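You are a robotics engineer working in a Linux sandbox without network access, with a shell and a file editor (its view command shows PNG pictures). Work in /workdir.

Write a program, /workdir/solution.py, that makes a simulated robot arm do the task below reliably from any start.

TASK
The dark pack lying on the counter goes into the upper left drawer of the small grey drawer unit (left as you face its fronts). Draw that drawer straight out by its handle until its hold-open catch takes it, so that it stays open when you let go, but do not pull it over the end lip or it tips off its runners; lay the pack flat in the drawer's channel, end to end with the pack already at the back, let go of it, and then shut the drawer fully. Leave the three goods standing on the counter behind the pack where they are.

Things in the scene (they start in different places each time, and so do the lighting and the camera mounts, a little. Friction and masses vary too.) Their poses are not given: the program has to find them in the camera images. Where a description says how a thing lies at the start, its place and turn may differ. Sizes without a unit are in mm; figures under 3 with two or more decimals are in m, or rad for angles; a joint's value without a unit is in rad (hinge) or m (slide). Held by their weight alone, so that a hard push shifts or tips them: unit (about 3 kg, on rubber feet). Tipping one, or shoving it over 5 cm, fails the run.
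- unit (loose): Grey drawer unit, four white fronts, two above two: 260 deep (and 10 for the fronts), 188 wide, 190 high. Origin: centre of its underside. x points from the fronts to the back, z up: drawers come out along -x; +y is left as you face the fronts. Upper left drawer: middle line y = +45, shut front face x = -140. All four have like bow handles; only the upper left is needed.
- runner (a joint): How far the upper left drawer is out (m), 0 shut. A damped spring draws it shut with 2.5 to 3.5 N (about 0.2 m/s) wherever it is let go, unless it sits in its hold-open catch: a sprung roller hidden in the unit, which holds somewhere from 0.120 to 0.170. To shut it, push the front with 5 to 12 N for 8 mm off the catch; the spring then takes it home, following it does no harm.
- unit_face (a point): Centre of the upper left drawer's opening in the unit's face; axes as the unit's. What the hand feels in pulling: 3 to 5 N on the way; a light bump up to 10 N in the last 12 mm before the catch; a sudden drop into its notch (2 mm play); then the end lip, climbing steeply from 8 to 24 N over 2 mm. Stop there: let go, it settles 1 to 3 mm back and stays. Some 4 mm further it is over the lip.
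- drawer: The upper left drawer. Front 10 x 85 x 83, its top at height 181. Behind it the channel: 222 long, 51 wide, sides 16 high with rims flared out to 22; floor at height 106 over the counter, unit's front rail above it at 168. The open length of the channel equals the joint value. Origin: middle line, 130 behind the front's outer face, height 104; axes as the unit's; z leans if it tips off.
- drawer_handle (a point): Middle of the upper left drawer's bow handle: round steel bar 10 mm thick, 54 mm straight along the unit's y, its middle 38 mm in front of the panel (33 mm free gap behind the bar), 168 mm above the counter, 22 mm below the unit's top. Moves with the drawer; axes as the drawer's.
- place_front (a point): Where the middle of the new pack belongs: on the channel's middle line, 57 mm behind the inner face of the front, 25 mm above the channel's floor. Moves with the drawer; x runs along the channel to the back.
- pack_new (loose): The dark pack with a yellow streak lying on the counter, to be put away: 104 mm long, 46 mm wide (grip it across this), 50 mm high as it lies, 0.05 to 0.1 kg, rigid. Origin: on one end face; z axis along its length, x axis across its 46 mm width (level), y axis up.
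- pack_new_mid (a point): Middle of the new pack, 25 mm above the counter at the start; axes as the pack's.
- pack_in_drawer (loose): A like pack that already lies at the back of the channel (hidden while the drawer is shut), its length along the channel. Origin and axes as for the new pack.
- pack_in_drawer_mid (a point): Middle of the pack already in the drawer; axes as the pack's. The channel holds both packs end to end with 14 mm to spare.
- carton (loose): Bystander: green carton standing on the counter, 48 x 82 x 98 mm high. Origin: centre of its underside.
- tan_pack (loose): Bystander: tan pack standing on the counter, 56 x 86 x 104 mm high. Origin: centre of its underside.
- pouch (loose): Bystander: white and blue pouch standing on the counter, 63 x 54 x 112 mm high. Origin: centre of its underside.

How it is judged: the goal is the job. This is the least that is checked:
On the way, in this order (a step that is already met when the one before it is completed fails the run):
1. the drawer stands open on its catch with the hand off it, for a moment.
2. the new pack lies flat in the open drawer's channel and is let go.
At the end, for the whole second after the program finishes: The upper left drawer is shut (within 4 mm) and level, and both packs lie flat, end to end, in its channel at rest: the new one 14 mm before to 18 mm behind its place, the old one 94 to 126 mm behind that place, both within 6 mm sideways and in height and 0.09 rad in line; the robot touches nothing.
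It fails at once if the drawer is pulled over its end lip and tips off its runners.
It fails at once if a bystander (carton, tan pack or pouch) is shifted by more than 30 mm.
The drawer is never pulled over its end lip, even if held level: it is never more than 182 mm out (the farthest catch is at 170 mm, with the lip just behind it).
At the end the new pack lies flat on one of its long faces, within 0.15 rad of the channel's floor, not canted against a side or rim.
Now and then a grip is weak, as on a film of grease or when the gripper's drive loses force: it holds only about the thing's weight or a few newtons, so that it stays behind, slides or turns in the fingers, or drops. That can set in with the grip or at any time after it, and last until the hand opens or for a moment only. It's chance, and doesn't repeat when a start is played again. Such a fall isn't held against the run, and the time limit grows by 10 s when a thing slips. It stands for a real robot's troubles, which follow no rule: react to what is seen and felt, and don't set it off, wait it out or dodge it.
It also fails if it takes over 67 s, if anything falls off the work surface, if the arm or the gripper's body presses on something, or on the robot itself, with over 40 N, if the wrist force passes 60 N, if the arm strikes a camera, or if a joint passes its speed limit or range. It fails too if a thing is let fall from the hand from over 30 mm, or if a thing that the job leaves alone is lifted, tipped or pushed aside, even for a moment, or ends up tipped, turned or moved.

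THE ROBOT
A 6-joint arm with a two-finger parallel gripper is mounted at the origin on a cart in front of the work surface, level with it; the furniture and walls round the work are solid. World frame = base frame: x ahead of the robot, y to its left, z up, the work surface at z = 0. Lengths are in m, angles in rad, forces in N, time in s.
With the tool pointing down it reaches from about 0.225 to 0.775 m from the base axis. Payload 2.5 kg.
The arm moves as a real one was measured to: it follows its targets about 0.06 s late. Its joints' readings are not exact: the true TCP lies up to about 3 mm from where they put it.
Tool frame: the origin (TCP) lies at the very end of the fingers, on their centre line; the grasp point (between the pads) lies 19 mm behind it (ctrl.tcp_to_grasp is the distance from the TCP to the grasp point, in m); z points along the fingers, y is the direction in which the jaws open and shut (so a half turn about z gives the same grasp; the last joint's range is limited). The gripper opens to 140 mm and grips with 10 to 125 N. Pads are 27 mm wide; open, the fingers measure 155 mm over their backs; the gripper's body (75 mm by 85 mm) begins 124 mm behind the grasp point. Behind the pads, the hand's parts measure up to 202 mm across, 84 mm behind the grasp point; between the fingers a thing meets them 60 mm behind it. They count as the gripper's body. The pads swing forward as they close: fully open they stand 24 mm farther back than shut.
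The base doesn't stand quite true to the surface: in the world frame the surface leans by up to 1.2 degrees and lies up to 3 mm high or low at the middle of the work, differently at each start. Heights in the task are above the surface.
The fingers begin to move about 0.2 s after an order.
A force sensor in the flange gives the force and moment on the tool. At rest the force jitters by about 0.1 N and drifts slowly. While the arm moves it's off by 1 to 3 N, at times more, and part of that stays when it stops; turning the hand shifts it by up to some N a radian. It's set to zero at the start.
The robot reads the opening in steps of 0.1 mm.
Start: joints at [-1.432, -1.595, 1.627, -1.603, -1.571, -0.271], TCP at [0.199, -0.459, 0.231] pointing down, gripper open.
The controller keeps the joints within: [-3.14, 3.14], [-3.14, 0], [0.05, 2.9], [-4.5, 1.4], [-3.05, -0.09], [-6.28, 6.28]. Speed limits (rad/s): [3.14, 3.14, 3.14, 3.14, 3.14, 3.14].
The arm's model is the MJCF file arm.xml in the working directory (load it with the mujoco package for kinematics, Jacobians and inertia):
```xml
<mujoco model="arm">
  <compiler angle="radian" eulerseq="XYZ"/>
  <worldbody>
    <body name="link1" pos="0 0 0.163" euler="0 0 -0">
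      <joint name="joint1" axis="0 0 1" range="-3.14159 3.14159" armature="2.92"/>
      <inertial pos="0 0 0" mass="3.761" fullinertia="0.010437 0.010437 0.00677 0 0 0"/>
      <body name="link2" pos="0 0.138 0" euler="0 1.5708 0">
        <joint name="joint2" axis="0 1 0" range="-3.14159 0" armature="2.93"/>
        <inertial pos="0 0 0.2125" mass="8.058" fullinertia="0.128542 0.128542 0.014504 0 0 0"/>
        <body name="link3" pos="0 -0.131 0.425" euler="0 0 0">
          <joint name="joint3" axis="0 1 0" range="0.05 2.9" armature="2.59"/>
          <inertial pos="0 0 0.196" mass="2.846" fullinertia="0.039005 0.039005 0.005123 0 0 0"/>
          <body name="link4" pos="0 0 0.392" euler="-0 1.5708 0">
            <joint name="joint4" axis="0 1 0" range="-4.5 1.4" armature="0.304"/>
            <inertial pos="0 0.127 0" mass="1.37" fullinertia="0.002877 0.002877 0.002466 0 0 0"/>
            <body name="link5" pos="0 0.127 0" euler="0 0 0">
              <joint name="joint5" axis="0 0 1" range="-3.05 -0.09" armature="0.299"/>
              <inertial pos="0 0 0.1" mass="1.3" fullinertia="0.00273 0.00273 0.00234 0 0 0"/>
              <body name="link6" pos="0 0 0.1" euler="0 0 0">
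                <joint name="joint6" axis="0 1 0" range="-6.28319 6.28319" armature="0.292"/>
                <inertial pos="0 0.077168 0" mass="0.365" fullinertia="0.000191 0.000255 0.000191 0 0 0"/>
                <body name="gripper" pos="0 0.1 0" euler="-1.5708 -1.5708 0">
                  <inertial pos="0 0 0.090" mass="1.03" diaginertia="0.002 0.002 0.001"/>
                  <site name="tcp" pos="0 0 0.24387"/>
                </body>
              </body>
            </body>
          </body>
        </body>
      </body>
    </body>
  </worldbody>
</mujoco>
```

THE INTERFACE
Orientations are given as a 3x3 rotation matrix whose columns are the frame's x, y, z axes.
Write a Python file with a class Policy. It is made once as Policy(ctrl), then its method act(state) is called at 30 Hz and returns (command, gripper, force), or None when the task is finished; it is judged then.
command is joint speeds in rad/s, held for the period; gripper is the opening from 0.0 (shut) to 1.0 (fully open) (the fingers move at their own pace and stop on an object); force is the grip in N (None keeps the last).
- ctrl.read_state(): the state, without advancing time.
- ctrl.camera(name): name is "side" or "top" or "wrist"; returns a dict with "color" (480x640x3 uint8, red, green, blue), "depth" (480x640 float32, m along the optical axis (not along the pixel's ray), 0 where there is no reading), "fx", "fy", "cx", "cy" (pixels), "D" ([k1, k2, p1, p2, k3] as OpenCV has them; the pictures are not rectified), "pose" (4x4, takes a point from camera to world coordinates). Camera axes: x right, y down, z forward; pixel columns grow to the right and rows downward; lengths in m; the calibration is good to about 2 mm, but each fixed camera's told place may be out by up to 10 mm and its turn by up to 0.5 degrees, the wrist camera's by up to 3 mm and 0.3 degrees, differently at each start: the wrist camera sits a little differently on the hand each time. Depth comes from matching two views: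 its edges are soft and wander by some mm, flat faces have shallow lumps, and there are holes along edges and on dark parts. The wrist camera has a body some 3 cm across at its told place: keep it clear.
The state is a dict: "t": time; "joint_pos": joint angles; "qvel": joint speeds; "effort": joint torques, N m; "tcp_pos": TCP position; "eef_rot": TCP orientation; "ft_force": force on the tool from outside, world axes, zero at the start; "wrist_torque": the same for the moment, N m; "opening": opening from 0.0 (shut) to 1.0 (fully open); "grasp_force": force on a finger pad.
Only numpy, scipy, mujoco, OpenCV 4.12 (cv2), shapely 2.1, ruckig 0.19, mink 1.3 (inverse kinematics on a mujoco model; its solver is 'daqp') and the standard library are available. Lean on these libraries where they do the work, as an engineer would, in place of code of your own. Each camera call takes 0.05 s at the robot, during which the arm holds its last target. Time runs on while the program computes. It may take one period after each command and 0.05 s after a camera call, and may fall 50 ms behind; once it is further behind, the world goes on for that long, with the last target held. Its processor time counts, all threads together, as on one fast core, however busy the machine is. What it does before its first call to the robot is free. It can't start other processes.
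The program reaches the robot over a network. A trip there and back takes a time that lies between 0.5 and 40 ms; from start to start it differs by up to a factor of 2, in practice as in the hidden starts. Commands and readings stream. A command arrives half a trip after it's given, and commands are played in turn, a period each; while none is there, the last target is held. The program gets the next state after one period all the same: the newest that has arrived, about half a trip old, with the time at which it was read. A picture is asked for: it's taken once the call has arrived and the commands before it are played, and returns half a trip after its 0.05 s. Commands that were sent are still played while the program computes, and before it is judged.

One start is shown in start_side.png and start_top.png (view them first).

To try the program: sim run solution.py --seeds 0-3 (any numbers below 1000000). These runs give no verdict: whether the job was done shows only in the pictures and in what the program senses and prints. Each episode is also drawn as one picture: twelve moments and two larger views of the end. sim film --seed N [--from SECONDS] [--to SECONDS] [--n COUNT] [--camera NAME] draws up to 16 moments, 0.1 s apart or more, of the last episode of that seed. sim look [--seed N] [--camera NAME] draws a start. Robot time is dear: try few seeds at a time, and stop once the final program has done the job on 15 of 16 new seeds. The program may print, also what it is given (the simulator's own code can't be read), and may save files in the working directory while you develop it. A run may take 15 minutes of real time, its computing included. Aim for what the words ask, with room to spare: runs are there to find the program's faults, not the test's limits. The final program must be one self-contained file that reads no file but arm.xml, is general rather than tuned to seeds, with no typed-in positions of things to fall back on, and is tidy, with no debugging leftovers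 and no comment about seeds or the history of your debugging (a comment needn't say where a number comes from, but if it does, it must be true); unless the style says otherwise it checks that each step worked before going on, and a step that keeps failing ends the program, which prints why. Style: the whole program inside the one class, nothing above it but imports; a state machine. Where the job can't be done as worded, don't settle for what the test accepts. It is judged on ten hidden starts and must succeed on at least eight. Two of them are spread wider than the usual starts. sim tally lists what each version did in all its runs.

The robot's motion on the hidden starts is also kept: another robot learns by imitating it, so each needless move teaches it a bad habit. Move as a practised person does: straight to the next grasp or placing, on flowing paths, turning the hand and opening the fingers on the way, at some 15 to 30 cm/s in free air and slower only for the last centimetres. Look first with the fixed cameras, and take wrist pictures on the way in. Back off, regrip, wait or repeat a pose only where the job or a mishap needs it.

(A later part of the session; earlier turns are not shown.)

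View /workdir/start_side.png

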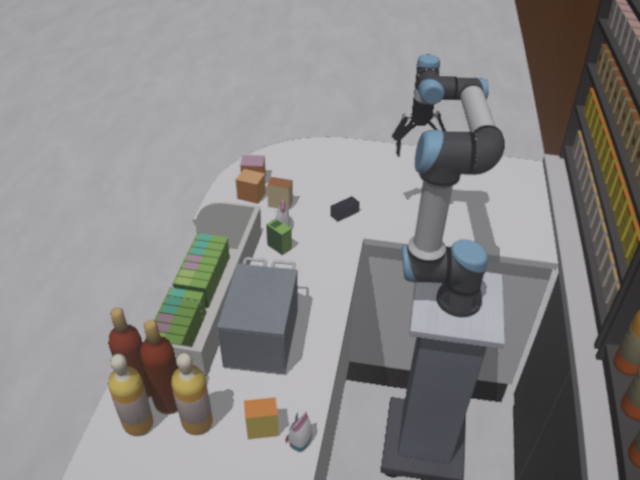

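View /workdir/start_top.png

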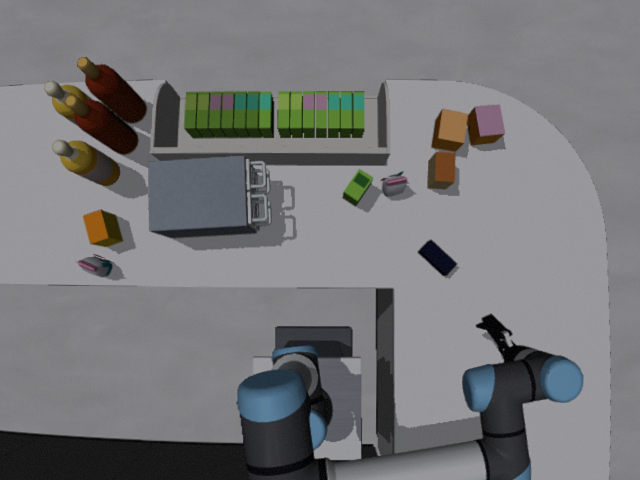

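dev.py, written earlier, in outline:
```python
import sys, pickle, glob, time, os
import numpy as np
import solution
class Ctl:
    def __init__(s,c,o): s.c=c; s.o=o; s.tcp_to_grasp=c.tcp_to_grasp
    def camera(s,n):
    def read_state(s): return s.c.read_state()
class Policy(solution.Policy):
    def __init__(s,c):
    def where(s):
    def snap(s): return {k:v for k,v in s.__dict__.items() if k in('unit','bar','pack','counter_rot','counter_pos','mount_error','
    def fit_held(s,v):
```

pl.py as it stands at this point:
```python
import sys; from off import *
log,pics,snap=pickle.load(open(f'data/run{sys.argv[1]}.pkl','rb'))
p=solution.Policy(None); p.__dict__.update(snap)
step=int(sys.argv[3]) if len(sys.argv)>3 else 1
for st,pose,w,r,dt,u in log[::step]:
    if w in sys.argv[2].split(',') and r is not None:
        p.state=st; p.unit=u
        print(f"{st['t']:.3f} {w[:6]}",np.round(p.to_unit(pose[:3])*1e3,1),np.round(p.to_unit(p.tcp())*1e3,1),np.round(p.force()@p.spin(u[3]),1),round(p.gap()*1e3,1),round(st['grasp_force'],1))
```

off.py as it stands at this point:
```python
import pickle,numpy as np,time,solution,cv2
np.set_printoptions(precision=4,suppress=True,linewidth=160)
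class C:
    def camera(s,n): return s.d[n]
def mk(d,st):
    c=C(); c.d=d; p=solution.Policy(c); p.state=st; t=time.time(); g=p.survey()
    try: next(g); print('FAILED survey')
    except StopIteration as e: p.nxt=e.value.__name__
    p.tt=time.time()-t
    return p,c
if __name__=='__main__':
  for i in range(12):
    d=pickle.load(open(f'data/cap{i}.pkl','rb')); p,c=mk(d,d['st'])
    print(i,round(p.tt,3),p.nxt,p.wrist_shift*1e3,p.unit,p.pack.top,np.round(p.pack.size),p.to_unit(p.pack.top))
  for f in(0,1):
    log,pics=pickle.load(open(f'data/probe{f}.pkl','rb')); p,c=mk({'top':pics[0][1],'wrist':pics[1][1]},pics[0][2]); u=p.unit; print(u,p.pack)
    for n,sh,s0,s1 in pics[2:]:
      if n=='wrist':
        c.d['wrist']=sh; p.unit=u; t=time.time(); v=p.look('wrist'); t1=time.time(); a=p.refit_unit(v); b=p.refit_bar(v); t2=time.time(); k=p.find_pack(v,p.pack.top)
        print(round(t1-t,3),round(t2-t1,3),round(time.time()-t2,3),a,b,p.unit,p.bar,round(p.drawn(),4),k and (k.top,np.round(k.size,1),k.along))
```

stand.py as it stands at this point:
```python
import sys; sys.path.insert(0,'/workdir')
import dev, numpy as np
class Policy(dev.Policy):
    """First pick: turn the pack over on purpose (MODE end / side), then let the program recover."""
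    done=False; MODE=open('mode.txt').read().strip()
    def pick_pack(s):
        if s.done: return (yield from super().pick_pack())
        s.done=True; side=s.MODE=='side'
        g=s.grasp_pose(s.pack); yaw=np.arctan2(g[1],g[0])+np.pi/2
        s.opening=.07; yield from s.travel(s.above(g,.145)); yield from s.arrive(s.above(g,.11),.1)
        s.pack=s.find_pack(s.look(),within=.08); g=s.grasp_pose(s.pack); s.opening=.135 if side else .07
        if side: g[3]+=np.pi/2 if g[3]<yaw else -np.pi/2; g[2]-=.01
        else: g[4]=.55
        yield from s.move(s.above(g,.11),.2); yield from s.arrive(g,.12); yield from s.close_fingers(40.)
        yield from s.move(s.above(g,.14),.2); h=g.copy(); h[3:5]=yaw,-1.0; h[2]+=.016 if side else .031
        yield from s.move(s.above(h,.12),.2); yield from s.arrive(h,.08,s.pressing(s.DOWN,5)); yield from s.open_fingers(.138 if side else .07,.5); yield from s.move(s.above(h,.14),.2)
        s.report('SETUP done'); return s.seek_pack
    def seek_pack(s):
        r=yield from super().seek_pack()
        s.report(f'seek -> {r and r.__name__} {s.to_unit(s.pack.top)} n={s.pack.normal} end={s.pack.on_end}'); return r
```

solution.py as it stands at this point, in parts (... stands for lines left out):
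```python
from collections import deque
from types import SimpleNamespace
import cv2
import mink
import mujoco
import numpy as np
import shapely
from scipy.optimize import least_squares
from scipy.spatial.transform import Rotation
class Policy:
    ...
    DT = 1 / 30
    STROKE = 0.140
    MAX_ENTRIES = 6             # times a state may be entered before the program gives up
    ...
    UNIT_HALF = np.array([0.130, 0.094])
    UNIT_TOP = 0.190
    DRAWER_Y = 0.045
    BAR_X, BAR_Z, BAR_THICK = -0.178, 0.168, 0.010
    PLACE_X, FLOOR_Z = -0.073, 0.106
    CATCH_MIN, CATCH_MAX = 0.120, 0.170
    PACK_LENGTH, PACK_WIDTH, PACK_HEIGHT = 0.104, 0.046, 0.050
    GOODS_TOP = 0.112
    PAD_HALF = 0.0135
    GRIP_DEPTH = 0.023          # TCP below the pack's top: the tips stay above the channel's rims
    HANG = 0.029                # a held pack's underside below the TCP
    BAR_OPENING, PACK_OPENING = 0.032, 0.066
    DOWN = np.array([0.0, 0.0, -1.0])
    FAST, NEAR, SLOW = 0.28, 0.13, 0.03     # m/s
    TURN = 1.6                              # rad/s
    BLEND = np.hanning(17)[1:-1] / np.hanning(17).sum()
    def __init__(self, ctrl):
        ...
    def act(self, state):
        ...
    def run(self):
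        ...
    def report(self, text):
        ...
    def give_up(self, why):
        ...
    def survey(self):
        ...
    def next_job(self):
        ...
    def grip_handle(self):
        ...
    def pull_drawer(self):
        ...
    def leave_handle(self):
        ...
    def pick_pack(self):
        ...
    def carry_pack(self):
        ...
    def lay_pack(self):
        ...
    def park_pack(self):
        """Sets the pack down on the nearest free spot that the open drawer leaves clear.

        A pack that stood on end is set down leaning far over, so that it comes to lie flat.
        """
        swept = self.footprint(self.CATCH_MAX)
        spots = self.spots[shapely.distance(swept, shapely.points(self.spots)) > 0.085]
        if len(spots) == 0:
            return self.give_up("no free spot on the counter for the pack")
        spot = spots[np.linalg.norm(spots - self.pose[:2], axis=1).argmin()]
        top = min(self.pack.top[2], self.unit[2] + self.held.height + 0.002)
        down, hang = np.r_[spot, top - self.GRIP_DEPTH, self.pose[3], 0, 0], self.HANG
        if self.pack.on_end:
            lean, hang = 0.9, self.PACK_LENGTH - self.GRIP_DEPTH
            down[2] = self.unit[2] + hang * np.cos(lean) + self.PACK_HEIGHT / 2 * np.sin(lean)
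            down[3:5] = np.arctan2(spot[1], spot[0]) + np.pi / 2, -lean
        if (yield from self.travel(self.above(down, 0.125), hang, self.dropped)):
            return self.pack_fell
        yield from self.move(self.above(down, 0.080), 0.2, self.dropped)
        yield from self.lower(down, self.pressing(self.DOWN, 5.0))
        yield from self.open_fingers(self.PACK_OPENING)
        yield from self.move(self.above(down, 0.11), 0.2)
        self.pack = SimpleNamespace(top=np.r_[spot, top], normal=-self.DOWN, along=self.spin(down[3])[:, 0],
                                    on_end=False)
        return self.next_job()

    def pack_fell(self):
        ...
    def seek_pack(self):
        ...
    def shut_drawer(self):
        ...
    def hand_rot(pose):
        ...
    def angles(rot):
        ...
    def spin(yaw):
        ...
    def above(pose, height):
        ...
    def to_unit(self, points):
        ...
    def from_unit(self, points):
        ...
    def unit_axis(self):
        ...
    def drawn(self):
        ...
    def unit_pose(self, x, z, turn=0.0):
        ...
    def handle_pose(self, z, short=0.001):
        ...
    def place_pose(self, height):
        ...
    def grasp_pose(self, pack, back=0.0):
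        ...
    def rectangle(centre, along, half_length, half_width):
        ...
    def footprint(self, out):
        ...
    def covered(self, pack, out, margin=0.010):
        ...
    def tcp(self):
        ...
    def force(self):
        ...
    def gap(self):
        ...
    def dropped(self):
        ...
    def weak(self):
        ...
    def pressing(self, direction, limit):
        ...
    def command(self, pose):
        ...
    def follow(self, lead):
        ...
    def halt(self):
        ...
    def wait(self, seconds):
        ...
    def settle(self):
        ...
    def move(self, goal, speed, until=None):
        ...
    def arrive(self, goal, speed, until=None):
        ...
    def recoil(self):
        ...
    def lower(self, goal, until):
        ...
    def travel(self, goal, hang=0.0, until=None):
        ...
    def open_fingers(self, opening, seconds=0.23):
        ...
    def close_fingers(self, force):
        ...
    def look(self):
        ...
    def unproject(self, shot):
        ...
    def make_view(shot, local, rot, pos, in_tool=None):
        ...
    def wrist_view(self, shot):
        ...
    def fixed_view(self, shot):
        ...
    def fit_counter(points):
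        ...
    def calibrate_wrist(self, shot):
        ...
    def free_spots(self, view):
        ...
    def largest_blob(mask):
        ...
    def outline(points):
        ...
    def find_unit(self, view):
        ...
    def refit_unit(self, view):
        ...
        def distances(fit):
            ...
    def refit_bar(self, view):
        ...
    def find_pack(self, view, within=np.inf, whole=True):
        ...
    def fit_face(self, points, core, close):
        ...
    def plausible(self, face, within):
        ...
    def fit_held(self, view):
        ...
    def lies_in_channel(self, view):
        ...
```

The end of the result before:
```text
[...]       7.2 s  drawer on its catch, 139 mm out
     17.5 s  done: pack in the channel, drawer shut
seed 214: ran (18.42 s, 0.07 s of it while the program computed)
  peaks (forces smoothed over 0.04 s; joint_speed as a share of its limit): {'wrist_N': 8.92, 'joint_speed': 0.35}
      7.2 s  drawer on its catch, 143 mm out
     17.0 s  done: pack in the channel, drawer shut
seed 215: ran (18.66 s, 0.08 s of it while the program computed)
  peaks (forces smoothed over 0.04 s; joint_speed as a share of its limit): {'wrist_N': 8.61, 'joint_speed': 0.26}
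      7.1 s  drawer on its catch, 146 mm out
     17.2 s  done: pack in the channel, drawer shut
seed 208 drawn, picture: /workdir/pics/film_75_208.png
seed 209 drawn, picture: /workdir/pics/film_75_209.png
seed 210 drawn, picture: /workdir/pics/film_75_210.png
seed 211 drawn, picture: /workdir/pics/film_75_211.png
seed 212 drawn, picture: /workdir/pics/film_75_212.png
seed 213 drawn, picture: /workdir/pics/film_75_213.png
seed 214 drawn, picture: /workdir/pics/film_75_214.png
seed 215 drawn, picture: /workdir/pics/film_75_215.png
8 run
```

```bash
cd /workdir; python - <<'E'
import subprocess,cv2,numpy as np
T=[18,17.6,18,17.7,16.9,22.3,23.8,22.7,19.1,16.6,16.1,16.4,16.7,17.5,17,17.2]
def film(a):
    return cv2.imread(subprocess.run('sim film '+a,shell=True,capture_output=True,text=True).stdout.split()[-1])
cells=[]
for s,t in zip(range(200,216),T):
    w=film(f'--seed {s} --from {t-2.8:.1f} --to {t+1.2:.1f} --n 2 --camera wrist'); o=film(f'--seed {s} --from 0 --to {t+1.2:.1f} --n 2 --camera top')
    if s==200: print(w.shape,o.shape)
    cells.append(np.hstack([cv2.resize(w,(480,180)),cv2.resize(o,(480,180))]))
cv2.imwrite('pics/a.png',np.vstack([np.hstack(cells[i*2:i*2+2]) for i in range(8)]))
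E
cat > wk.py <<'E'
import sys; sys.path.insert(0,'/workdir')
import dev
class Policy(dev.Policy):
    def weak(s): return True
E
sim run wk.py --seeds 3-3 | grep -v drawn; n=$(ls data/run* | wc -l); python pl.py $((n-1)) pick_pack | tail -26
```

View /workdir/pics/a.png

```text
(450, 1200, 3) (450, 1200, 3)
seed 3: ran (19.52 s, 0.05 s of it while the program computed)
  peaks (forces smoothed over 0.04 s; joint_speed as a share of its limit): {'wrist_N': 8.95, 'joint_speed': 0.62}
  printed:
      6.6 s  drawer on its catch, 125 mm out
      9.9 s  the grip feels weak, gripping again
     12.7 s  held [0.0007 0.0015 0.0025]
     18.1 s  done: pack in the channel, drawer shut
    saved 34
1 run
9.567 pick_p [-598.   138.2   30.2] [-597.9  138.3   31.1] [-3.4  1.9  0. ] 66.0 0.0
9.600 pick_p [-598.   138.2   30.1] [-597.9  138.2   30.6] [-3.2  2.5 -0.2] 66.0 0.0
9.633 pick_p [-598.   138.2   30.1] [-598.   138.2   30.3] [-2.9  2.4 -0.2] 66.0 0.0
9.667 pick_p [-598.   138.2   30.1] [-598.   138.2   30.1] [-3.   2.1 -0.1] 66.0 0.0
9.700 pick_p [-598.   138.2   30.1] [-598.   138.2   30.1] [-3.1  2.7 -0.2] 66.0 0.0
9.733 pick_p [-598.   138.2   30.1] [-598.   138.2   30.1] [-3.   2.1 -0.1] 66.0 0.0
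9.767 pick_p [-598.   138.2   30.1] [-598.   138.2   30.1] [-3.   2.   0.2] 66.0 0.0
9.800 pick_p [-598.   138.2   30.1] [-598.   138.2   30.1] [-3.1  2.1 -0.3] 60.0 0.0
9.833 pick_p [-598.   138.2   30.1] [-598.   138.2   30.1] [-3.1  2.2 -0.2] 51.9 0.0
9.867 pick_p [-598.   138.2   30.1] [-598.1  138.1   30.2] [ 1.5  4.  13.8] 44.8 39.3
9.900 pick_p [-598.   138.2   30.1] [-598.3  138.    30.5] [-3.3  2.3  1.7] 44.8 41.3
9.933 pick_p [-598.   138.2   30.1] [-598.3  138.    30.4] [-3.4  2.3  3.8] 44.8 41.4
9.967 pick_p [-598.   138.2   30.1] [-598.3  138.    30.4] [-3.4  1.8  3.2] 44.8 41.4
10.000 pick_p [-598.   138.2   30.1] [-598.3  138.    30.4] [-3.2  2.2  3.2] 44.8 41.4
10.033 pick_p [-598.   138.2   30.1] [-598.3  138.    30.4] [-3.   2.   3.2] 44.8 41.4
10.067 pick_p [-598.   138.2   30.1] [-598.3  138.    30.4] [-3.   1.8  3.3] 44.8 41.4
10.100 pick_p [-598.   138.2   30.1] [-598.3  138.    30.4] [-3.   1.6  3.4] 44.8 41.4
10.133 pick_p [-598.   138.2   30.1] [-598.3  138.    30.4] [-3.3  2.3  3.8] 44.8 41.4
10.167 pick_p [-598.   138.2   30.1] [-598.2  138.1   30.3] [-3.   1.9 -0.2] 50.8 0.0
10.200 pick_p [-598.   138.2   30.1] [-598.1  138.2   30.2] [-3.3  2.4  0.1] 58.9 0.0
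10.233 pick_p [-598.   138.2   30.1] [-598.1  138.2   30.2] [-3.5  2.2 -0.1] 65.1 0.0
10.267 pick_p [-598.   138.2   30.1] [-598.1  138.2   30.2] [-3.3  2.3 -0.1] 66.0 0.0
10.300 pick_p [-598.   138.2   30.1] [-598.1  138.2   30.2] [-3.4  2.2 -0.2] 60.0 0.0
10.333 pick_p [-598.   138.2   30.1] [-598.1  138.2   30.1] [-3.1  1.9 -0.4] 51.9 0.0
10.367 pick_p [-598.   138.2   30.1] [-598.1  138.1   30.2] [-0.   4.6 13.2] 44.8 39.5
10.400 pick_p [-598.   138.2   30.1] [-598.3  138.    30.5] [-2.8  2.4  2.6] 44.8 41.1
```

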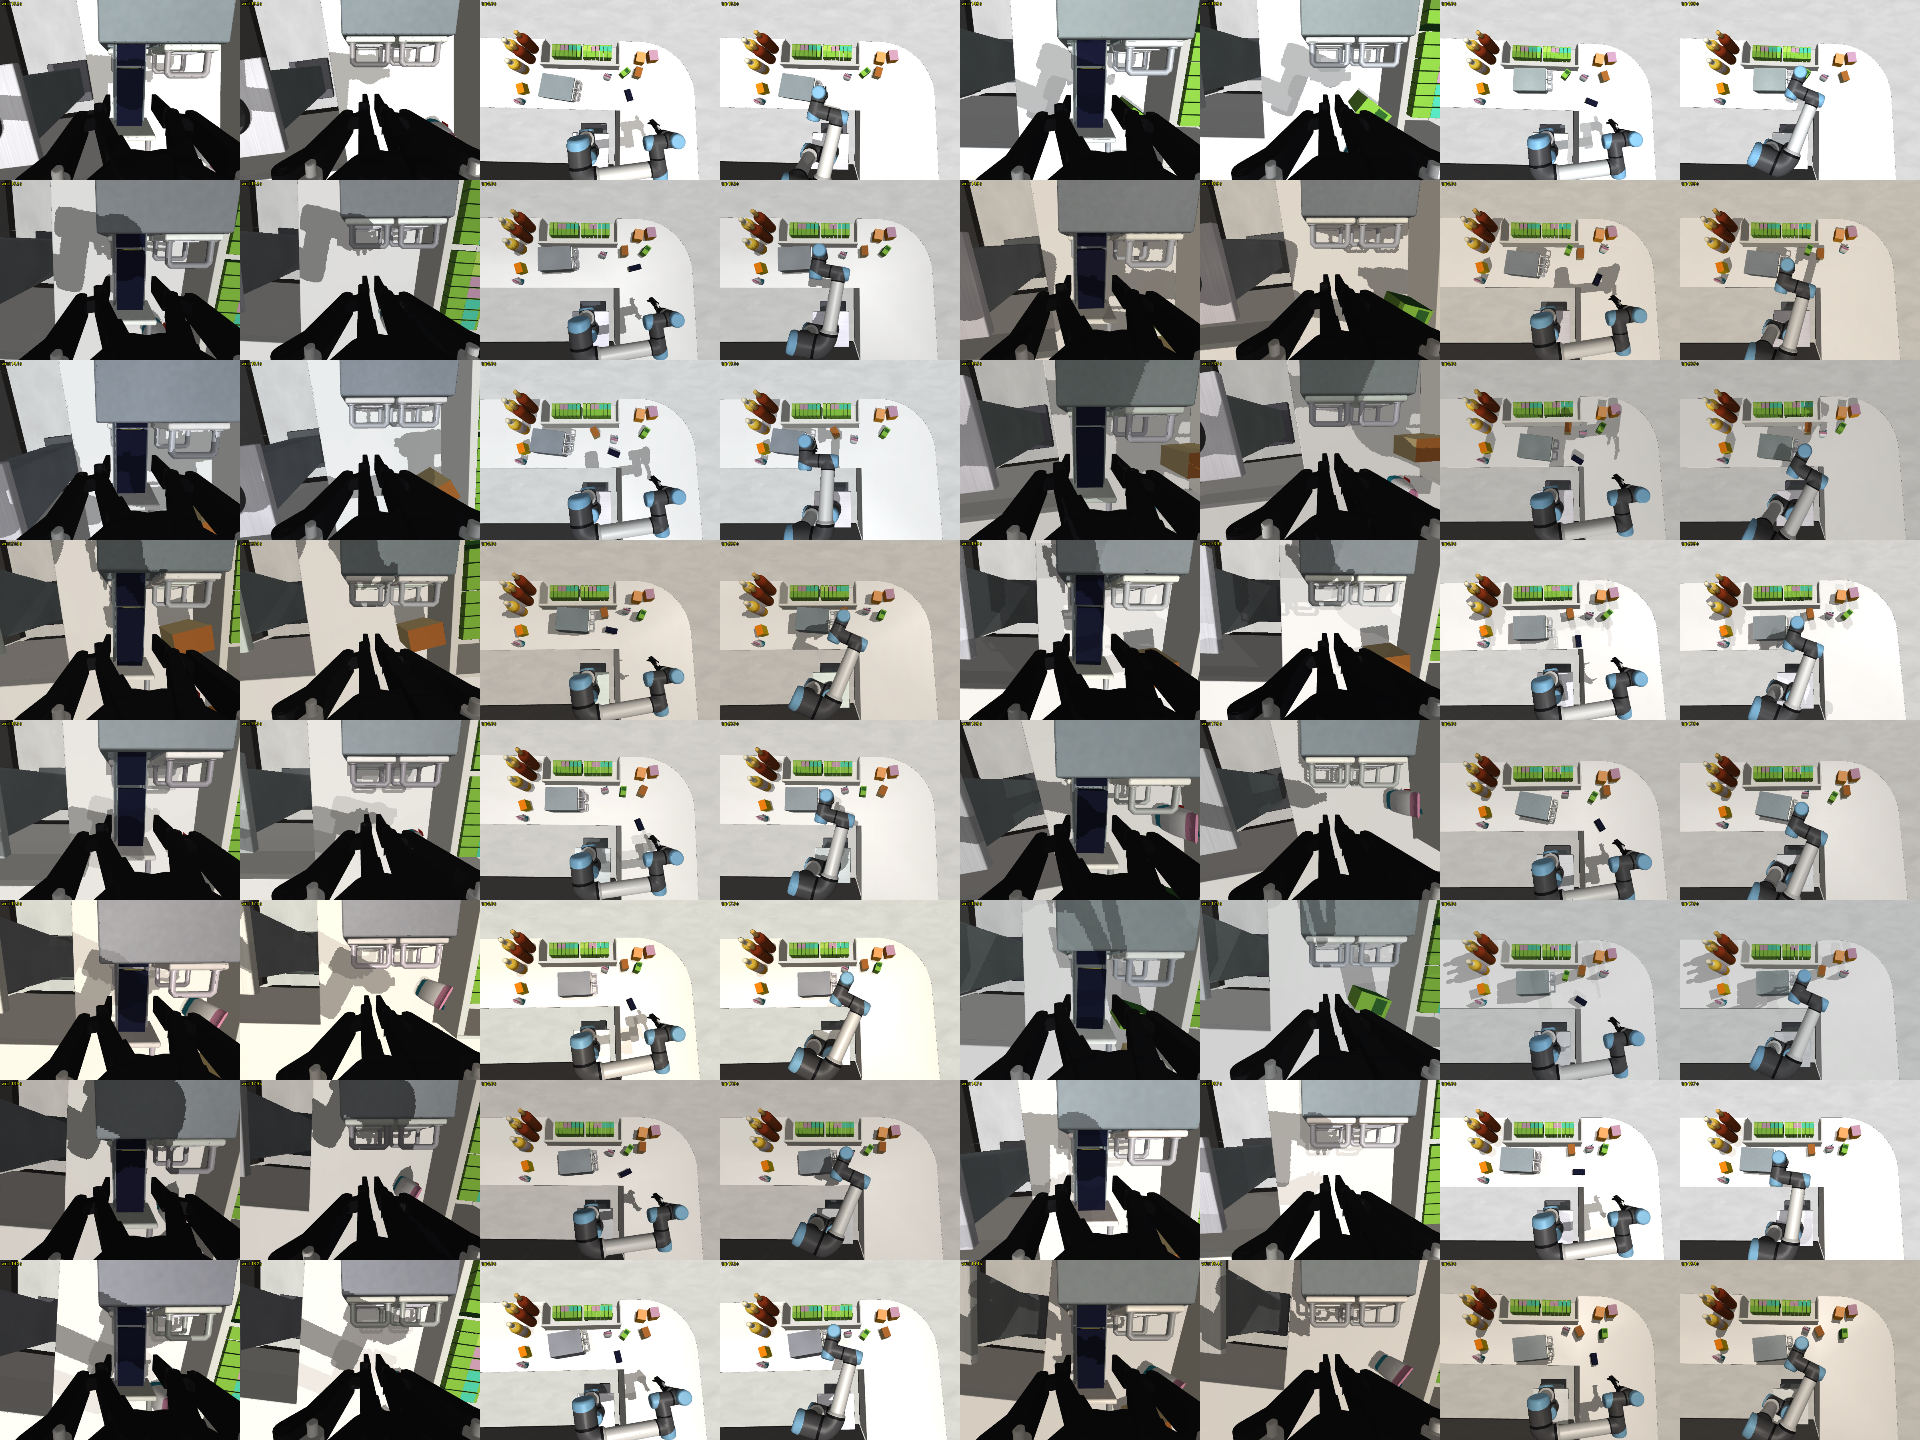

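```bash
cd /workdir; mkdir -p dev; for f in *.py *.txt; do [ $f != solution.py ] && mv $f dev/; done; mv data dev/; rm -rf __pycache__; ls; grep -n -i -E "seed|dbg|debug|open\(" solution.py; awk 'length>120' solution.py; sed -n 325,365p solution.py; sim tally solution.py
```

```text
arm.xml
dev
pics
solution.py
start_side.png
start_top.png
        return self.next_job()

    def shut_drawer(self):
        """Nudges the drawer off its catch by the handle and follows it as the spring takes it home."""
        self.opening = 0.012
        home = self.BAR_X - self.BAR_THICK / 2 - self.PAD_HALF
        touch = home - self.drawn()
        end = touch + 0.020 if self.drawer_open else home
        yield from self.travel(self.unit_pose(touch - 0.018, 0.205))
        yield from self.move(self.unit_pose(touch - 0.018, 0.158), self.NEAR)
        yield from self.move(self.unit_pose(touch - 0.004, 0.156), 0.06)
        if (yield from self.move(self.unit_pose(end, 0.156), 0.05, self.pressing(self.unit_axis(), 14.0))):
            yield from self.recoil()
            yield from self.move(self.unit_pose(self.to_unit(self.pose[:3])[0] - 0.01, 0.205), self.NEAR)
        yield from self.arrive(self.unit_pose(home - 0.04, 0.210), self.NEAR)
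        self.drawer_open = False
        for _ in range(3):
            view = self.look()
            self.refit_unit(view)
            if self.refit_bar(view) and self.drawn() < 0.002:
                break
            yield from self.wait(0.3)       # it may still be on its way
        else:
            self.report("the drawer is not shut")
            return self.shut_drawer
        if not self.stored:
            return self.seek_pack
        self.report("done: pack in the channel, drawer shut")
        return None

    # ------------------------------------------------------------------ geometry

    @staticmethod
    def hand_rot(pose):
        return Rotation.from_euler("ZYX", pose[3:]).as_matrix() * [1, -1, -1]

    @staticmethod
    def angles(rot):
        return Rotation.from_matrix(rot * [1, -1, -1]).as_euler("ZYX")

    @staticmethod
version 1, cap.py: 13 runs, on seeds 0-11,102; peak wrist force 0 N, highest fall 0 mm, largest shift of a thing to be left alone 0 mm
version 2, probe.py: 2 runs, on seeds 8,52; peak wrist force 4 N, highest fall 0 mm, largest shift of a thing to be left alone 0 mm
version 3, dev.py: 4 runs, on seeds 0-1; peak wrist force 15 N, highest fall 0 mm, largest shift of a thing to be left alone 69 mm
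version 4, dev.py: 6 runs, on seeds 10-15; peak wrist force 22 N, highest fall 0 mm, largest shift of a thing to be left alone 0 mm
version 5, drop.py: 8 runs, on seeds 20-27; peak wrist force 73 N, highest fall 158 mm, largest shift of a thing to be left alone 20 mm
version 6, drop.py: 14 runs, on seeds 24-31; peak wrist force 16 N, highest fall 152 mm, largest shift of a thing to be left alone 0 mm
version 7, stand.py: 4 runs, on seeds 30-31,41-42; peak wrist force 11 N, highest fall 37 mm, largest shift of a thing to be left alone 0 mm
version 8, solution.py: 8 runs, on seeds 100-107; peak wrist force 9 N, highest fall 0 mm, largest shift of a thing to be left alone 0 mm
version 9, solution.py as it stands: 16 runs, on seeds 200-215; peak wrist force 9 N, highest fall 0 mm, largest shift of a thing to be left alone 0 mm
version 10, wk.py: 1 runs, on seeds 3; peak wrist force 9 N, highest fall 0 mm, largest shift of a thing to be left alone 0 mm
```

```bash
cd /workdir/dev; cp ../arm.xml .; for r in 30 31; do PYTHONPATH=.. python pl.py $r park_pack 3 | tail -16; PYTHONPATH=.. python - <<E
from off import *
log,pics,snap=pickle.load(open('data/run$r.pkl','rb')); p=solution.Policy(None); p.__dict__.update(snap)
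print([ (x[3],p.to_unit(x[4]['pack'].top)) for x in pics[-5:]])
E
done; cd ..; sim film --seed 31 --from 21 --to 23.4 --n 12 --camera wrist; sim tally | grep -i "version 7" 
```

```text
picture: /workdir/pics/part_35_31.png
version 7, stand.py: 4 runs, on seeds 30-31,41-42; peak wrist force 11 N, highest fall 37 mm, largest shift of a thing to be left alone 0 mm
Traceback (most recent call last):
  File "/workdir/dev/pl.py", line 1, in <module>
    import sys; from off import *
                ^^^^^^^^^^^^^^^^^
  File "/workdir/dev/off.py", line 1, in <module>
    import pickle,numpy as np,time,solution,cv2
  File "/workdir/solution.py", line 4, in <module>
    import cv2
ModuleNotFoundError: No module named 'cv2'
Traceback (most recent call last):
  File "<stdin>", line 1, in <module>
  File "/workdir/dev/off.py", line 1, in <module>
    import pickle,numpy as np,time,solution,cv2
  File "/workdir/solution.py", line 4, in <module>
    import cv2
ModuleNotFoundError: No module named 'cv2'
Traceback (most recent call last):
  File "/workdir/dev/pl.py", line 1, in <module>
    import sys; from off import *
                ^^^^^^^^^^^^^^^^^
  File "/workdir/dev/off.py", line 1, in <module>
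    import pickle,numpy as np,time,solution,cv2
  File "/workdir/solution.py", line 4, in <module>
    import cv2
ModuleNotFoundError: No module named 'cv2'
Traceback (most recent call last):
  File "<stdin>", line 1, in <module>
  File "/workdir/dev/off.py", line 1, in <module>
    import pickle,numpy as np,time,solution,cv2
  File "/workdir/solution.py", line 4, in <module>
    import cv2
ModuleNotFoundError: No module named 'cv2'
```

```bash
cd /workdir/dev; export PYTHONPATH=..:$PYTHONPATH; for r in 30 31; do python pl.py $r park_pack 3 | tail -16; python - <<E
from off import *
log,pics,snap=pickle.load(open('data/run$r.pkl','rb')); p=solution.Policy(None); p.__dict__.update(snap)
print([ (x[3],p.to_unit(x[4]['pack'].top)) for x in pics[-6:]])
E
done
```

View /workdir/pics/part_35_31.png

```text
20.808 park_p [-457.1  121.9   96.9] [-457.   122.   103.8] [-3.3 -1.  -3.3] 44.9 40.2
20.908 park_p [-457.1  121.9   92.2] [-457.   122.    96.4] [-3.5 -0.5 -4.1] 44.9 40.2
21.008 park_p [-457.1  121.9   88.6] [-457.1  122.    91.8] [-3.5 -1.1 -3.3] 44.9 40.2
21.108 park_p [-457.1  121.9   85.1] [-457.1  121.9   88.2] [-4.  -0.3 -2.6] 44.9 40.2
21.208 park_p [-457.1  121.9   81.6] [-457.1  121.9   84.7] [-3.6  0.5 -3.3] 44.9 40.2
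21.308 park_p [-457.1  121.9   78.1] [-457.1  121.9   81.2] [-3.9 -0.4 -2.6] 44.9 40.2
21.408 park_p [-457.1  121.9   74.7] [-457.1  121.9   77.7] [-3.9 -0.7 -3.1] 44.9 40.2
21.508 park_p [-457.1  121.9   72. ] [-457.1  121.9   74.4] [-3.5  0.4 -2.4] 44.9 40.3
21.608 park_p [-457.1  121.8   73.5] [-457.1  121.6   73.4] [-2.3 -1.7  3.2] 44.9 40.5
21.708 park_p [-457.1  121.8   73.5] [-457.1  121.6   73.8] [-3.  -1.5  1.1] 44.9 40.4
21.808 park_p [-457.1  121.8   73.6] [-457.1  121.7   73.7] [-3.7  0.1 -2.6] 50.8 0.0
21.908 park_p [-457.1  121.8   75. ] [-457.1  121.9   73.7] [-3.8 -0.5 -2.6] 66.0 0.0
22.008 park_p [-457.1  121.8   81.4] [-457.   121.9   75.5] [-3.6 -0.5 -2.5] 66.0 0.0
22.108 park_p [-457.1  121.9   94.9] [-456.9  121.9   82.5] [-3.9 -0.  -2.9] 66.0 0.0
22.208 park_p [-457.1  121.9  113.5] [-457.   121.9   96.5] [-3.8 -0.6 -3. ] 66.0 0.0
22.308 park_p [-457.1  121.9  133.4] [-457.1  121.9  115.2] [-3.5 -0.5 -2.7] 66.0 0.0
[('pick_pack', array([-0.4549,  0.1216,  0.1055])), ('pick_pack', array([-0.4563,  0.1226,  0.0526])), ('carry_pack', array([-0.4509,  0.1213,  0.0512])), ('lay_pack', array([-0.4509,  0.1213,  0.0512])), ('shut_drawer', array([-0.4509,  0.1213,  0.0512])), ('shut_drawer', array([-0.4509,  0.1213,  0.0512]))]
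21.308 park_p [-521.2   84.5  124. ] [-521.2   84.6  136. ] [-3.7  5.7 -2.4] 44.8 40.3
21.408 park_p [-521.2   84.5  111.6] [-521.2   84.5  122.7] [-3.3  6.6 -3.2] 44.5 47.2
21.508 park_p [-521.2   84.5  101.7] [-521.1   84.5  110.6] [-3.7  6.3 -3.3] 44.5 47.2
21.608 park_p [-521.2   84.5   95.1] [-521.1   84.6  100.9] [-4.2  5.8 -3. ] 44.5 47.2
21.708 park_p [-521.2   84.5   90.9] [-521.1   84.6   94.6] [-3.7  7.1 -2.5] 44.5 47.2
21.808 park_p [-521.2   84.5   87.4] [-521.1   84.5   90.5] [-3.2  6.2 -2.6] 44.5 47.2
21.908 park_p [-521.2   84.5   83.9] [-521.2   84.5   87. ] [-4.2  6.7 -3.2] 44.5 47.2
22.008 park_p [-521.2   84.5   80.4] [-521.2   84.5   83.5] [-3.8  6.6 -2.9] 44.5 47.2
22.108 park_p [-521.2   84.5   76.9] [-521.2   84.5   80. ] [-3.   6.4 -2.8] 44.5 47.2
22.208 park_p [-521.2   84.5   79. ] [-521.1   84.1   78.6] [-2.   5.8  3.3] 44.5 47.6
22.308 park_p [-521.2   84.5   79. ] [-521.2   84.3   79.2] [-3.6  5.6  0.2] 44.5 47.4
22.408 park_p [-521.2   84.5   79. ] [-521.2   84.4   79.1] [-4.1  6.4 -2. ] 50.5 0.0
22.508 park_p [-521.2   84.5   80.4] [-521.1   84.5   79.1] [-3.6  6.5 -2.6] 65.8 0.0
22.608 park_p [-521.2   84.5   86.9] [-521.1   84.5   80.9] [-3.4  6.3 -3. ] 66.0 0.0
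22.708 park_p [-521.2   84.5  100.6] [-521.    84.6   88. ] [-2.8  5.6 -4.1] 66.0 0.0
22.808 park_p [-521.2   84.5  119.4] [-521.    84.6  102.2] [-2.9  6.  -2.9] 66.0 0.0
[('seek_pack', array([-0.5214,  0.0885,  0.051 ])), ('pick_pack', array([-0.5203,  0.0895,  0.1049])), ('pick_pack', array([-0.5206,  0.0876,  0.0514])), ('carry_pack', array([-0.5174,  0.0889,  0.0511])), ('lay_pack', array([-0.5174,  0.0889,  0.0511])), ('shut_drawer', array([-0.5174,  0.0889,  0.0511]))]
```

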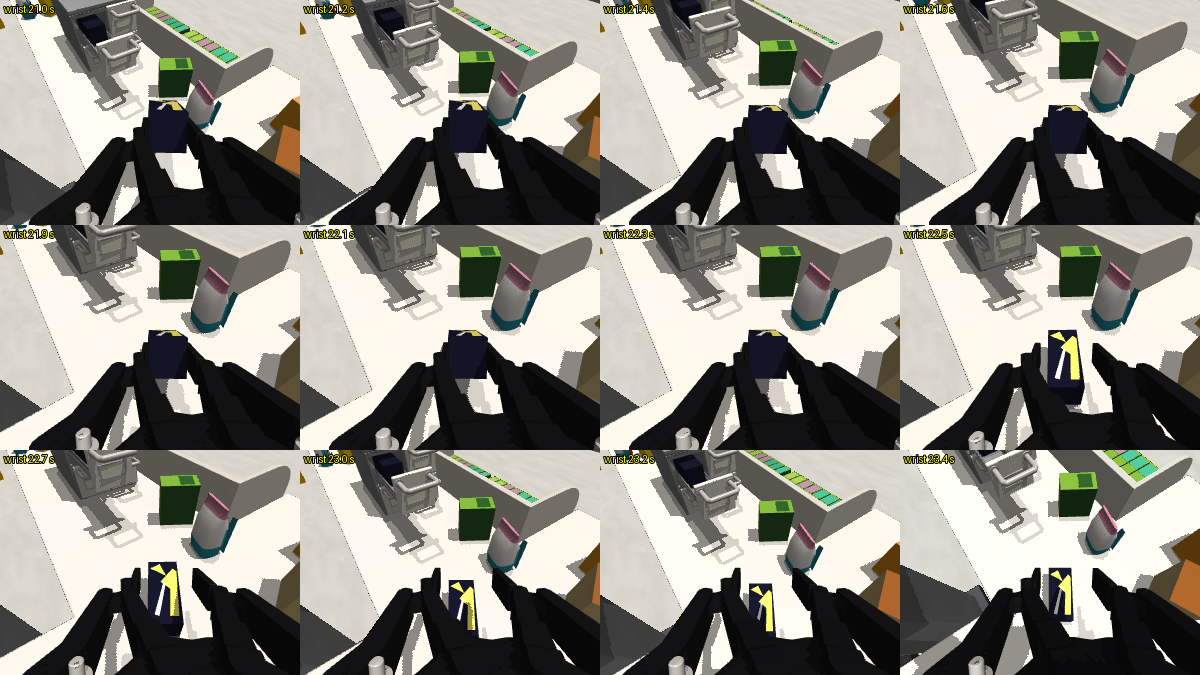

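```bash
cd /workdir; sed -i 's/lean, hang = 0.9,/lean, hang = 1.2,/' solution.py; cp dev/dev.py devw.py; sed 's/import dev,/import devw as dev,/' dev/stand.py > stand.py; mkdir -p data; echo end > mode.txt; sim run stand.py --seeds 30-31 | grep -v -E "printed|drawn"; sim tally | tail -1
```

```text
seed 30: ran (34.15 s)
  peaks (forces smoothed over 0.04 s; joint_speed as a share of its limit): {'wrist_N': 9.11, 'joint_speed': 0.62}
      7.3 s  drawer on its catch, 158 mm out
     15.5 s  SETUP done
     16.6 s  seek -> pick_pack [-0.4564  0.1207  0.105 ] n=[-0. -0.  1.] end=True
     26.9 s  held [-0.0006  0.0019  0.0024]
     32.8 s  done: pack in the channel, drawer shut
    saved 0
seed 31: ran (37.18 s)
  peaks (forces smoothed over 0.04 s; joint_speed as a share of its limit): {'wrist_N': 8.09, 'joint_speed': 0.75}
      7.3 s  drawer on its catch, 153 mm out
     16.3 s  SETUP done
     17.4 s  seek -> pick_pack [-0.5222  0.0866  0.1056] n=[-0. -0.  1.] end=True
     19.8 [weak=True] park_pack f=17.5 gap=45.8 z=0.080
     20.0 s  the pack slipped out of the fingers
     20.0 [weak=False] pack_fell f=0.0 gap=19.6 z=0.119
     30.3 s  held [0.0001 0.0017 0.0007]
     35.7 s  done: pack in the channel, drawer shut
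    saved 1
2 run
The program as it stands hasn't run.
```

```bash
cd /workdir; sim tally | tail -3; rm -rf devw.py stand.py mode.txt data __pycache__; sim run solution.py --seeds 300-307 | grep -v -E "printed|drawn"
```

```text
version 10, wk.py: 1 runs, on seeds 3; peak wrist force 9 N, highest fall 0 mm, largest shift of a thing to be left alone 0 mm
version 11, stand.py: 2 runs, on seeds 30-31; peak wrist force 9 N, highest fall 26 mm, largest shift of a thing to be left alone 0 mm
The program as it stands hasn't run.
seed 300: ran (20.19 s, 0.07 s of it while the program computed)
  peaks (forces smoothed over 0.04 s; joint_speed as a share of its limit): {'wrist_N': 8.48, 'joint_speed': 0.66}
      7.8 s  drawer on its catch, 157 mm out
     18.8 s  done: pack in the channel, drawer shut
seed 301: ran (19.6 s, 0.06 s of it while the program computed)
  peaks (forces smoothed over 0.04 s; joint_speed as a share of its limit): {'wrist_N': 8.96, 'joint_speed': 0.59}
      7.9 s  drawer on its catch, 163 mm out
     18.1 s  done: pack in the channel, drawer shut
seed 302: ran (18.04 s, 0.07 s of it while the program computed)
  peaks (forces smoothed over 0.04 s; joint_speed as a share of its limit): {'wrist_N': 8.51, 'joint_speed': 0.63}
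      6.7 s  drawer on its catch, 129 mm out
     16.6 s  done: pack in the channel, drawer shut
seed 303: ran (19.95 s, 0.07 s of it while the program computed)
  peaks (forces smoothed over 0.04 s; joint_speed as a share of its limit): {'wrist_N': 8.26, 'joint_speed': 0.65}
      8.0 s  drawer on its catch, 159 mm out
     18.5 s  done: pack in the channel, drawer shut
seed 304: ran (19.77 s)
  peaks (forces smoothed over 0.04 s; joint_speed as a share of its limit): {'wrist_N': 8.23, 'joint_speed': 0.58}
      6.9 s  drawer on its catch, 131 mm out
     18.3 s  done: pack in the channel, drawer shut
seed 305: ran (18.16 s, 0.05 s of it while the program computed)
  peaks (forces smoothed over 0.04 s; joint_speed as a share of its limit): {'wrist_N': 8.45, 'joint_speed': 0.64}
      6.5 s  drawer on its catch, 124 mm out
     16.7 s  done: pack in the channel, drawer shut
seed 306: ran (20.47 s, 0.07 s of it while the program computed)
  peaks (forces smoothed over 0.04 s; joint_speed as a share of its limit): {'wrist_N': 8.28, 'joint_speed': 0.3}
      8.0 s  drawer on its catch, 167 mm out
     19.0 s  done: pack in the channel, drawer shut
seed 307: ran (18.37 s, 0.06 s of it while the program computed)
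  peaks (forces smoothed over 0.04 s; joint_speed as a share of its limit): {'wrist_N': 8.74, 'joint_speed': 0.34}
      6.6 s  drawer on its catch, 132 mm out
     16.9 s  done: pack in the channel, drawer shut
8 run
```

```bash
cd /workdir; sim run solution.py --seeds 308-315 | grep -v -E "printed|drawn" | tee dev/last.txt; sim tally | tail -1; python - <<'E'
import subprocess,cv2,numpy as np,re
T=[18.8,18.1,16.6,18.5,18.3,16.7,19.0,16.9]+[float(x) for x in re.findall(r'([\d.]+) s  done',open('dev/last.txt').read())]
def film(a):
    return cv2.imread(subprocess.run('sim film '+a,shell=True,capture_output=True,text=True).stdout.split()[-1])
cells=[]
for s,t in zip(range(300,316),T):
    w=film(f'--seed {s} --from {t-2.8:.1f} --to {t+1.2:.1f} --n 2 --camera wrist'); o=film(f'--seed {s} --from 0 --to {t+1.2:.1f} --n 2 --camera top')
    cells.append(np.hstack([cv2.resize(w,(480,180)),cv2.resize(o,(480,180))]))
cv2.imwrite('pics/a.png',np.vstack([np.hstack(cells[i*2:i*2+2]) for i in range(len(cells)//2)]))
E
```

View /workdir/pics/a.png

```text
seed 308: ran (23.04 s, 0.08 s of it while the program computed)
  peaks (forces smoothed over 0.04 s; joint_speed as a share of its limit): {'wrist_N': 8.81, 'joint_speed': 0.42}
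     11.7 s  drawer on its catch, 132 mm out
     21.6 s  done: pack in the channel, drawer shut
seed 309: ran (17.89 s, 0.08 s of it while the program computed)
  peaks (forces smoothed over 0.04 s; joint_speed as a share of its limit): {'wrist_N': 8.27, 'joint_speed': 0.52}
      6.8 s  drawer on its catch, 133 mm out
     16.4 s  done: pack in the channel, drawer shut
seed 310: ran (19.38 s, 0.07 s of it while the program computed)
  peaks (forces smoothed over 0.04 s; joint_speed as a share of its limit): {'wrist_N': 8.21, 'joint_speed': 0.45}
      6.9 s  drawer on its catch, 133 mm out
     17.9 s  done: pack in the channel, drawer shut
seed 311: ran (19.22 s, 0.07 s of it while the program computed)
  peaks (forces smoothed over 0.04 s; joint_speed as a share of its limit): {'wrist_N': 8.43, 'joint_speed': 0.23}
      6.8 s  drawer on its catch, 127 mm out
     17.8 s  done: pack in the channel, drawer shut
seed 312: ran (18.84 s)
  peaks (forces smoothed over 0.04 s; joint_speed as a share of its limit): {'wrist_N': 8.41, 'joint_speed': 0.25}
      7.1 s  drawer on its catch, 147 mm out
     17.4 s  done: pack in the channel, drawer shut
seed 313: ran (18.94 s)
  peaks (forces smoothed over 0.04 s; joint_speed as a share of its limit): {'wrist_N': 8.49, 'joint_speed': 0.64}
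      7.0 s  drawer on its catch, 146 mm out
     17.5 s  done: pack in the channel, drawer shut
seed 314: ran (17.97 s, 0.09 s of it while the program computed)
  peaks (forces smoothed over 0.04 s; joint_speed as a share of its limit): {'wrist_N': 8.1, 'joint_speed': 0.28}
      6.6 s  drawer on its catch, 127 mm out
     16.5 s  done: pack in the channel, drawer shut
seed 315: ran (21.72 s, 0.09 s of it while the program computed)
  peaks (forces smoothed over 0.04 s; joint_speed as a share of its limit): {'wrist_N': 8.97, 'joint_speed': 0.25}
      8.3 s  drawer on its catch, 167 mm out
     20.4 s  done: pack in the channel, drawer shut
8 run
version 12, solution.py as it stands: 16 runs, on seeds 300-315; peak wrist force 9 N, highest fall 0 mm, largest shift of a thing to be left alone 0 mm
```

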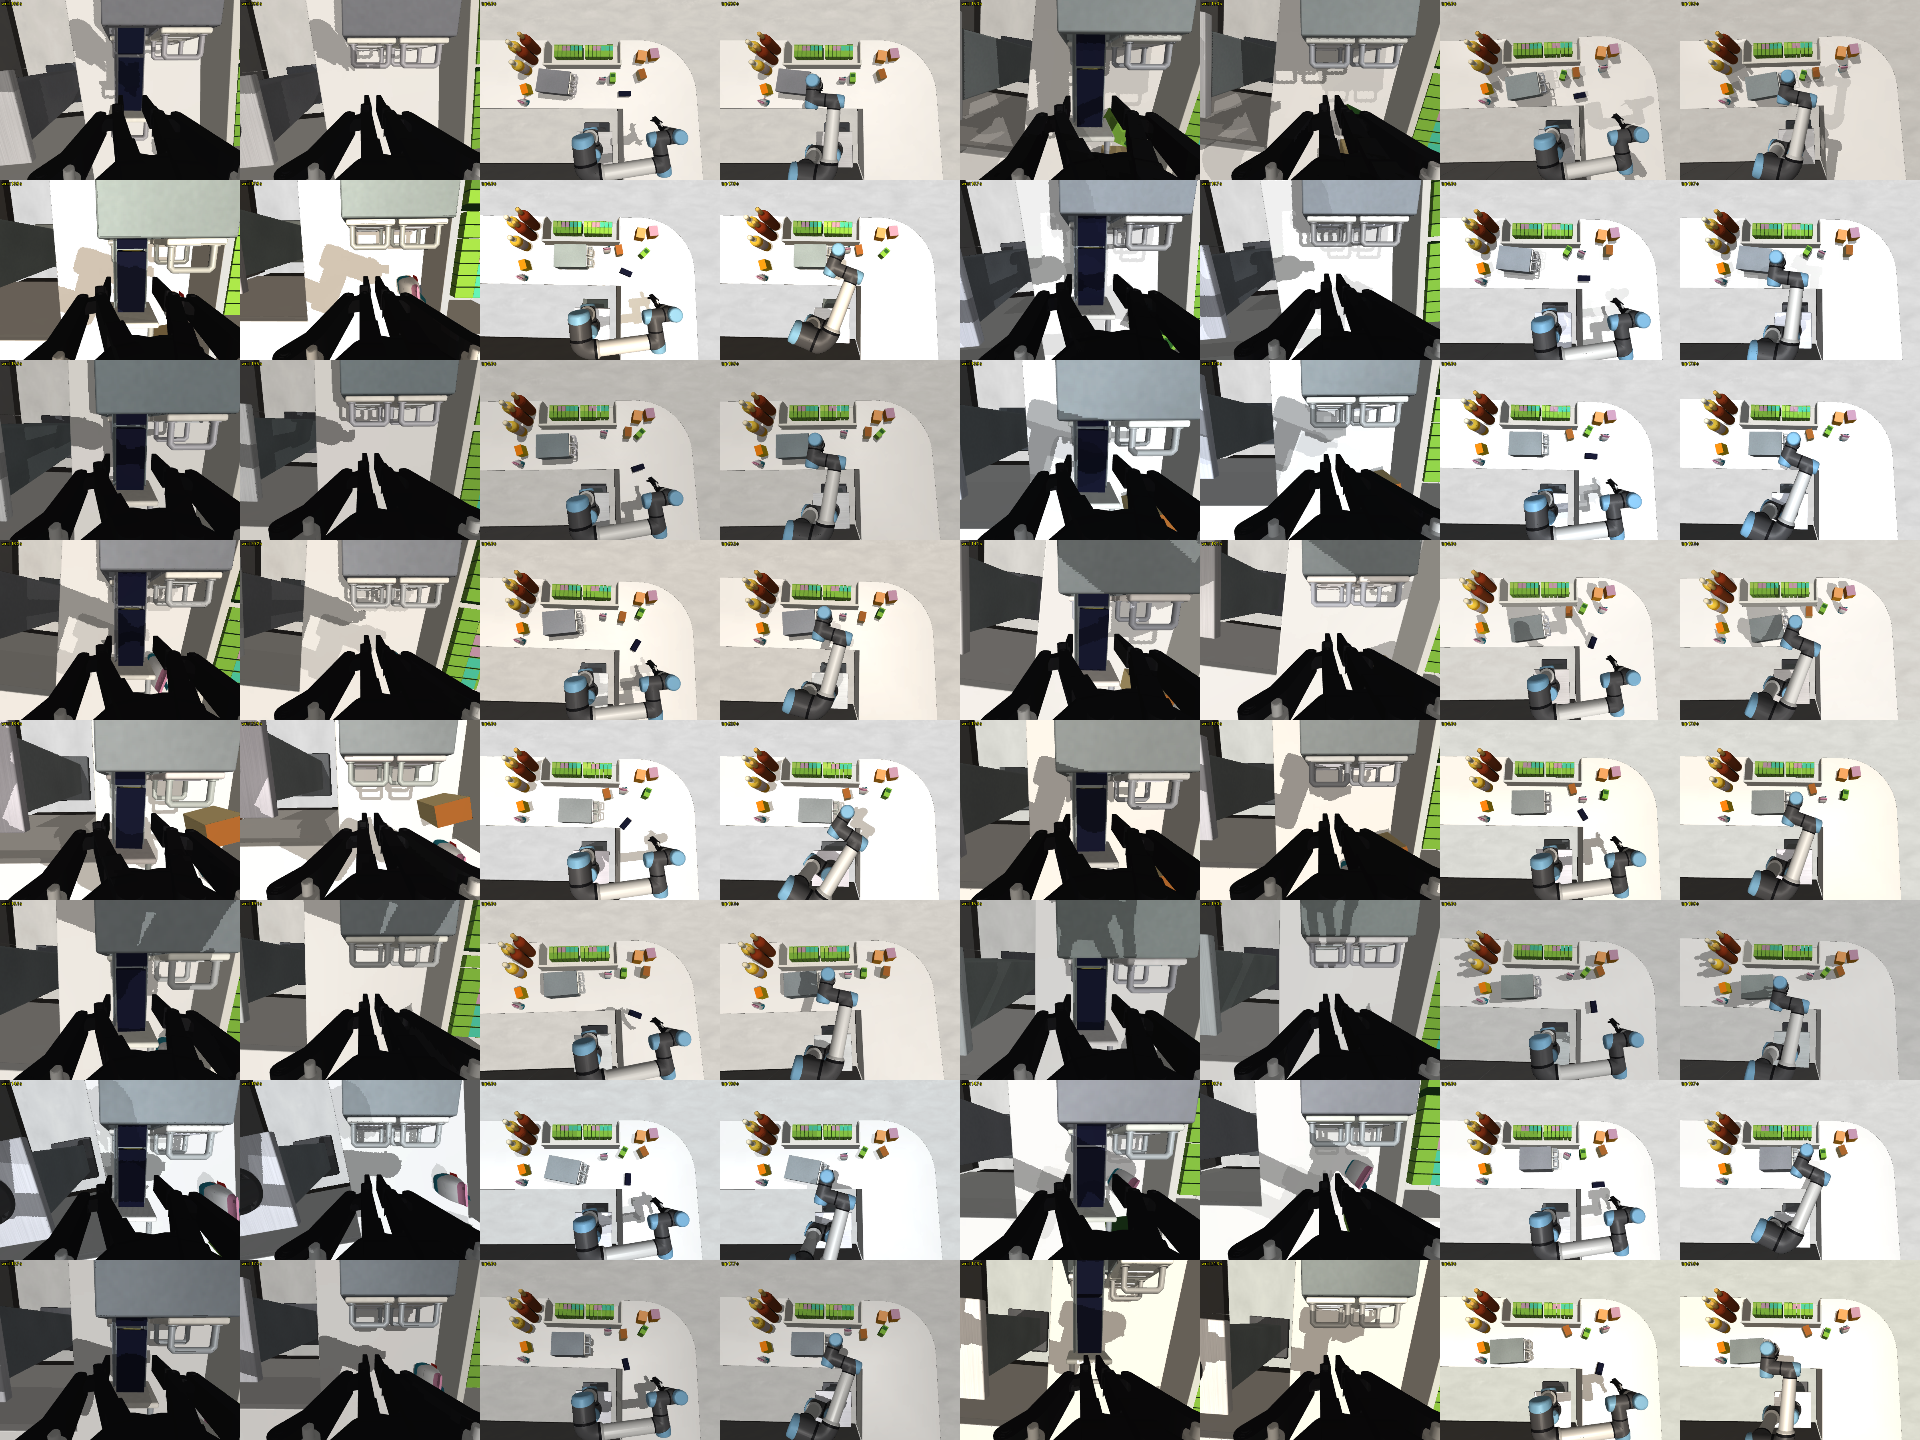

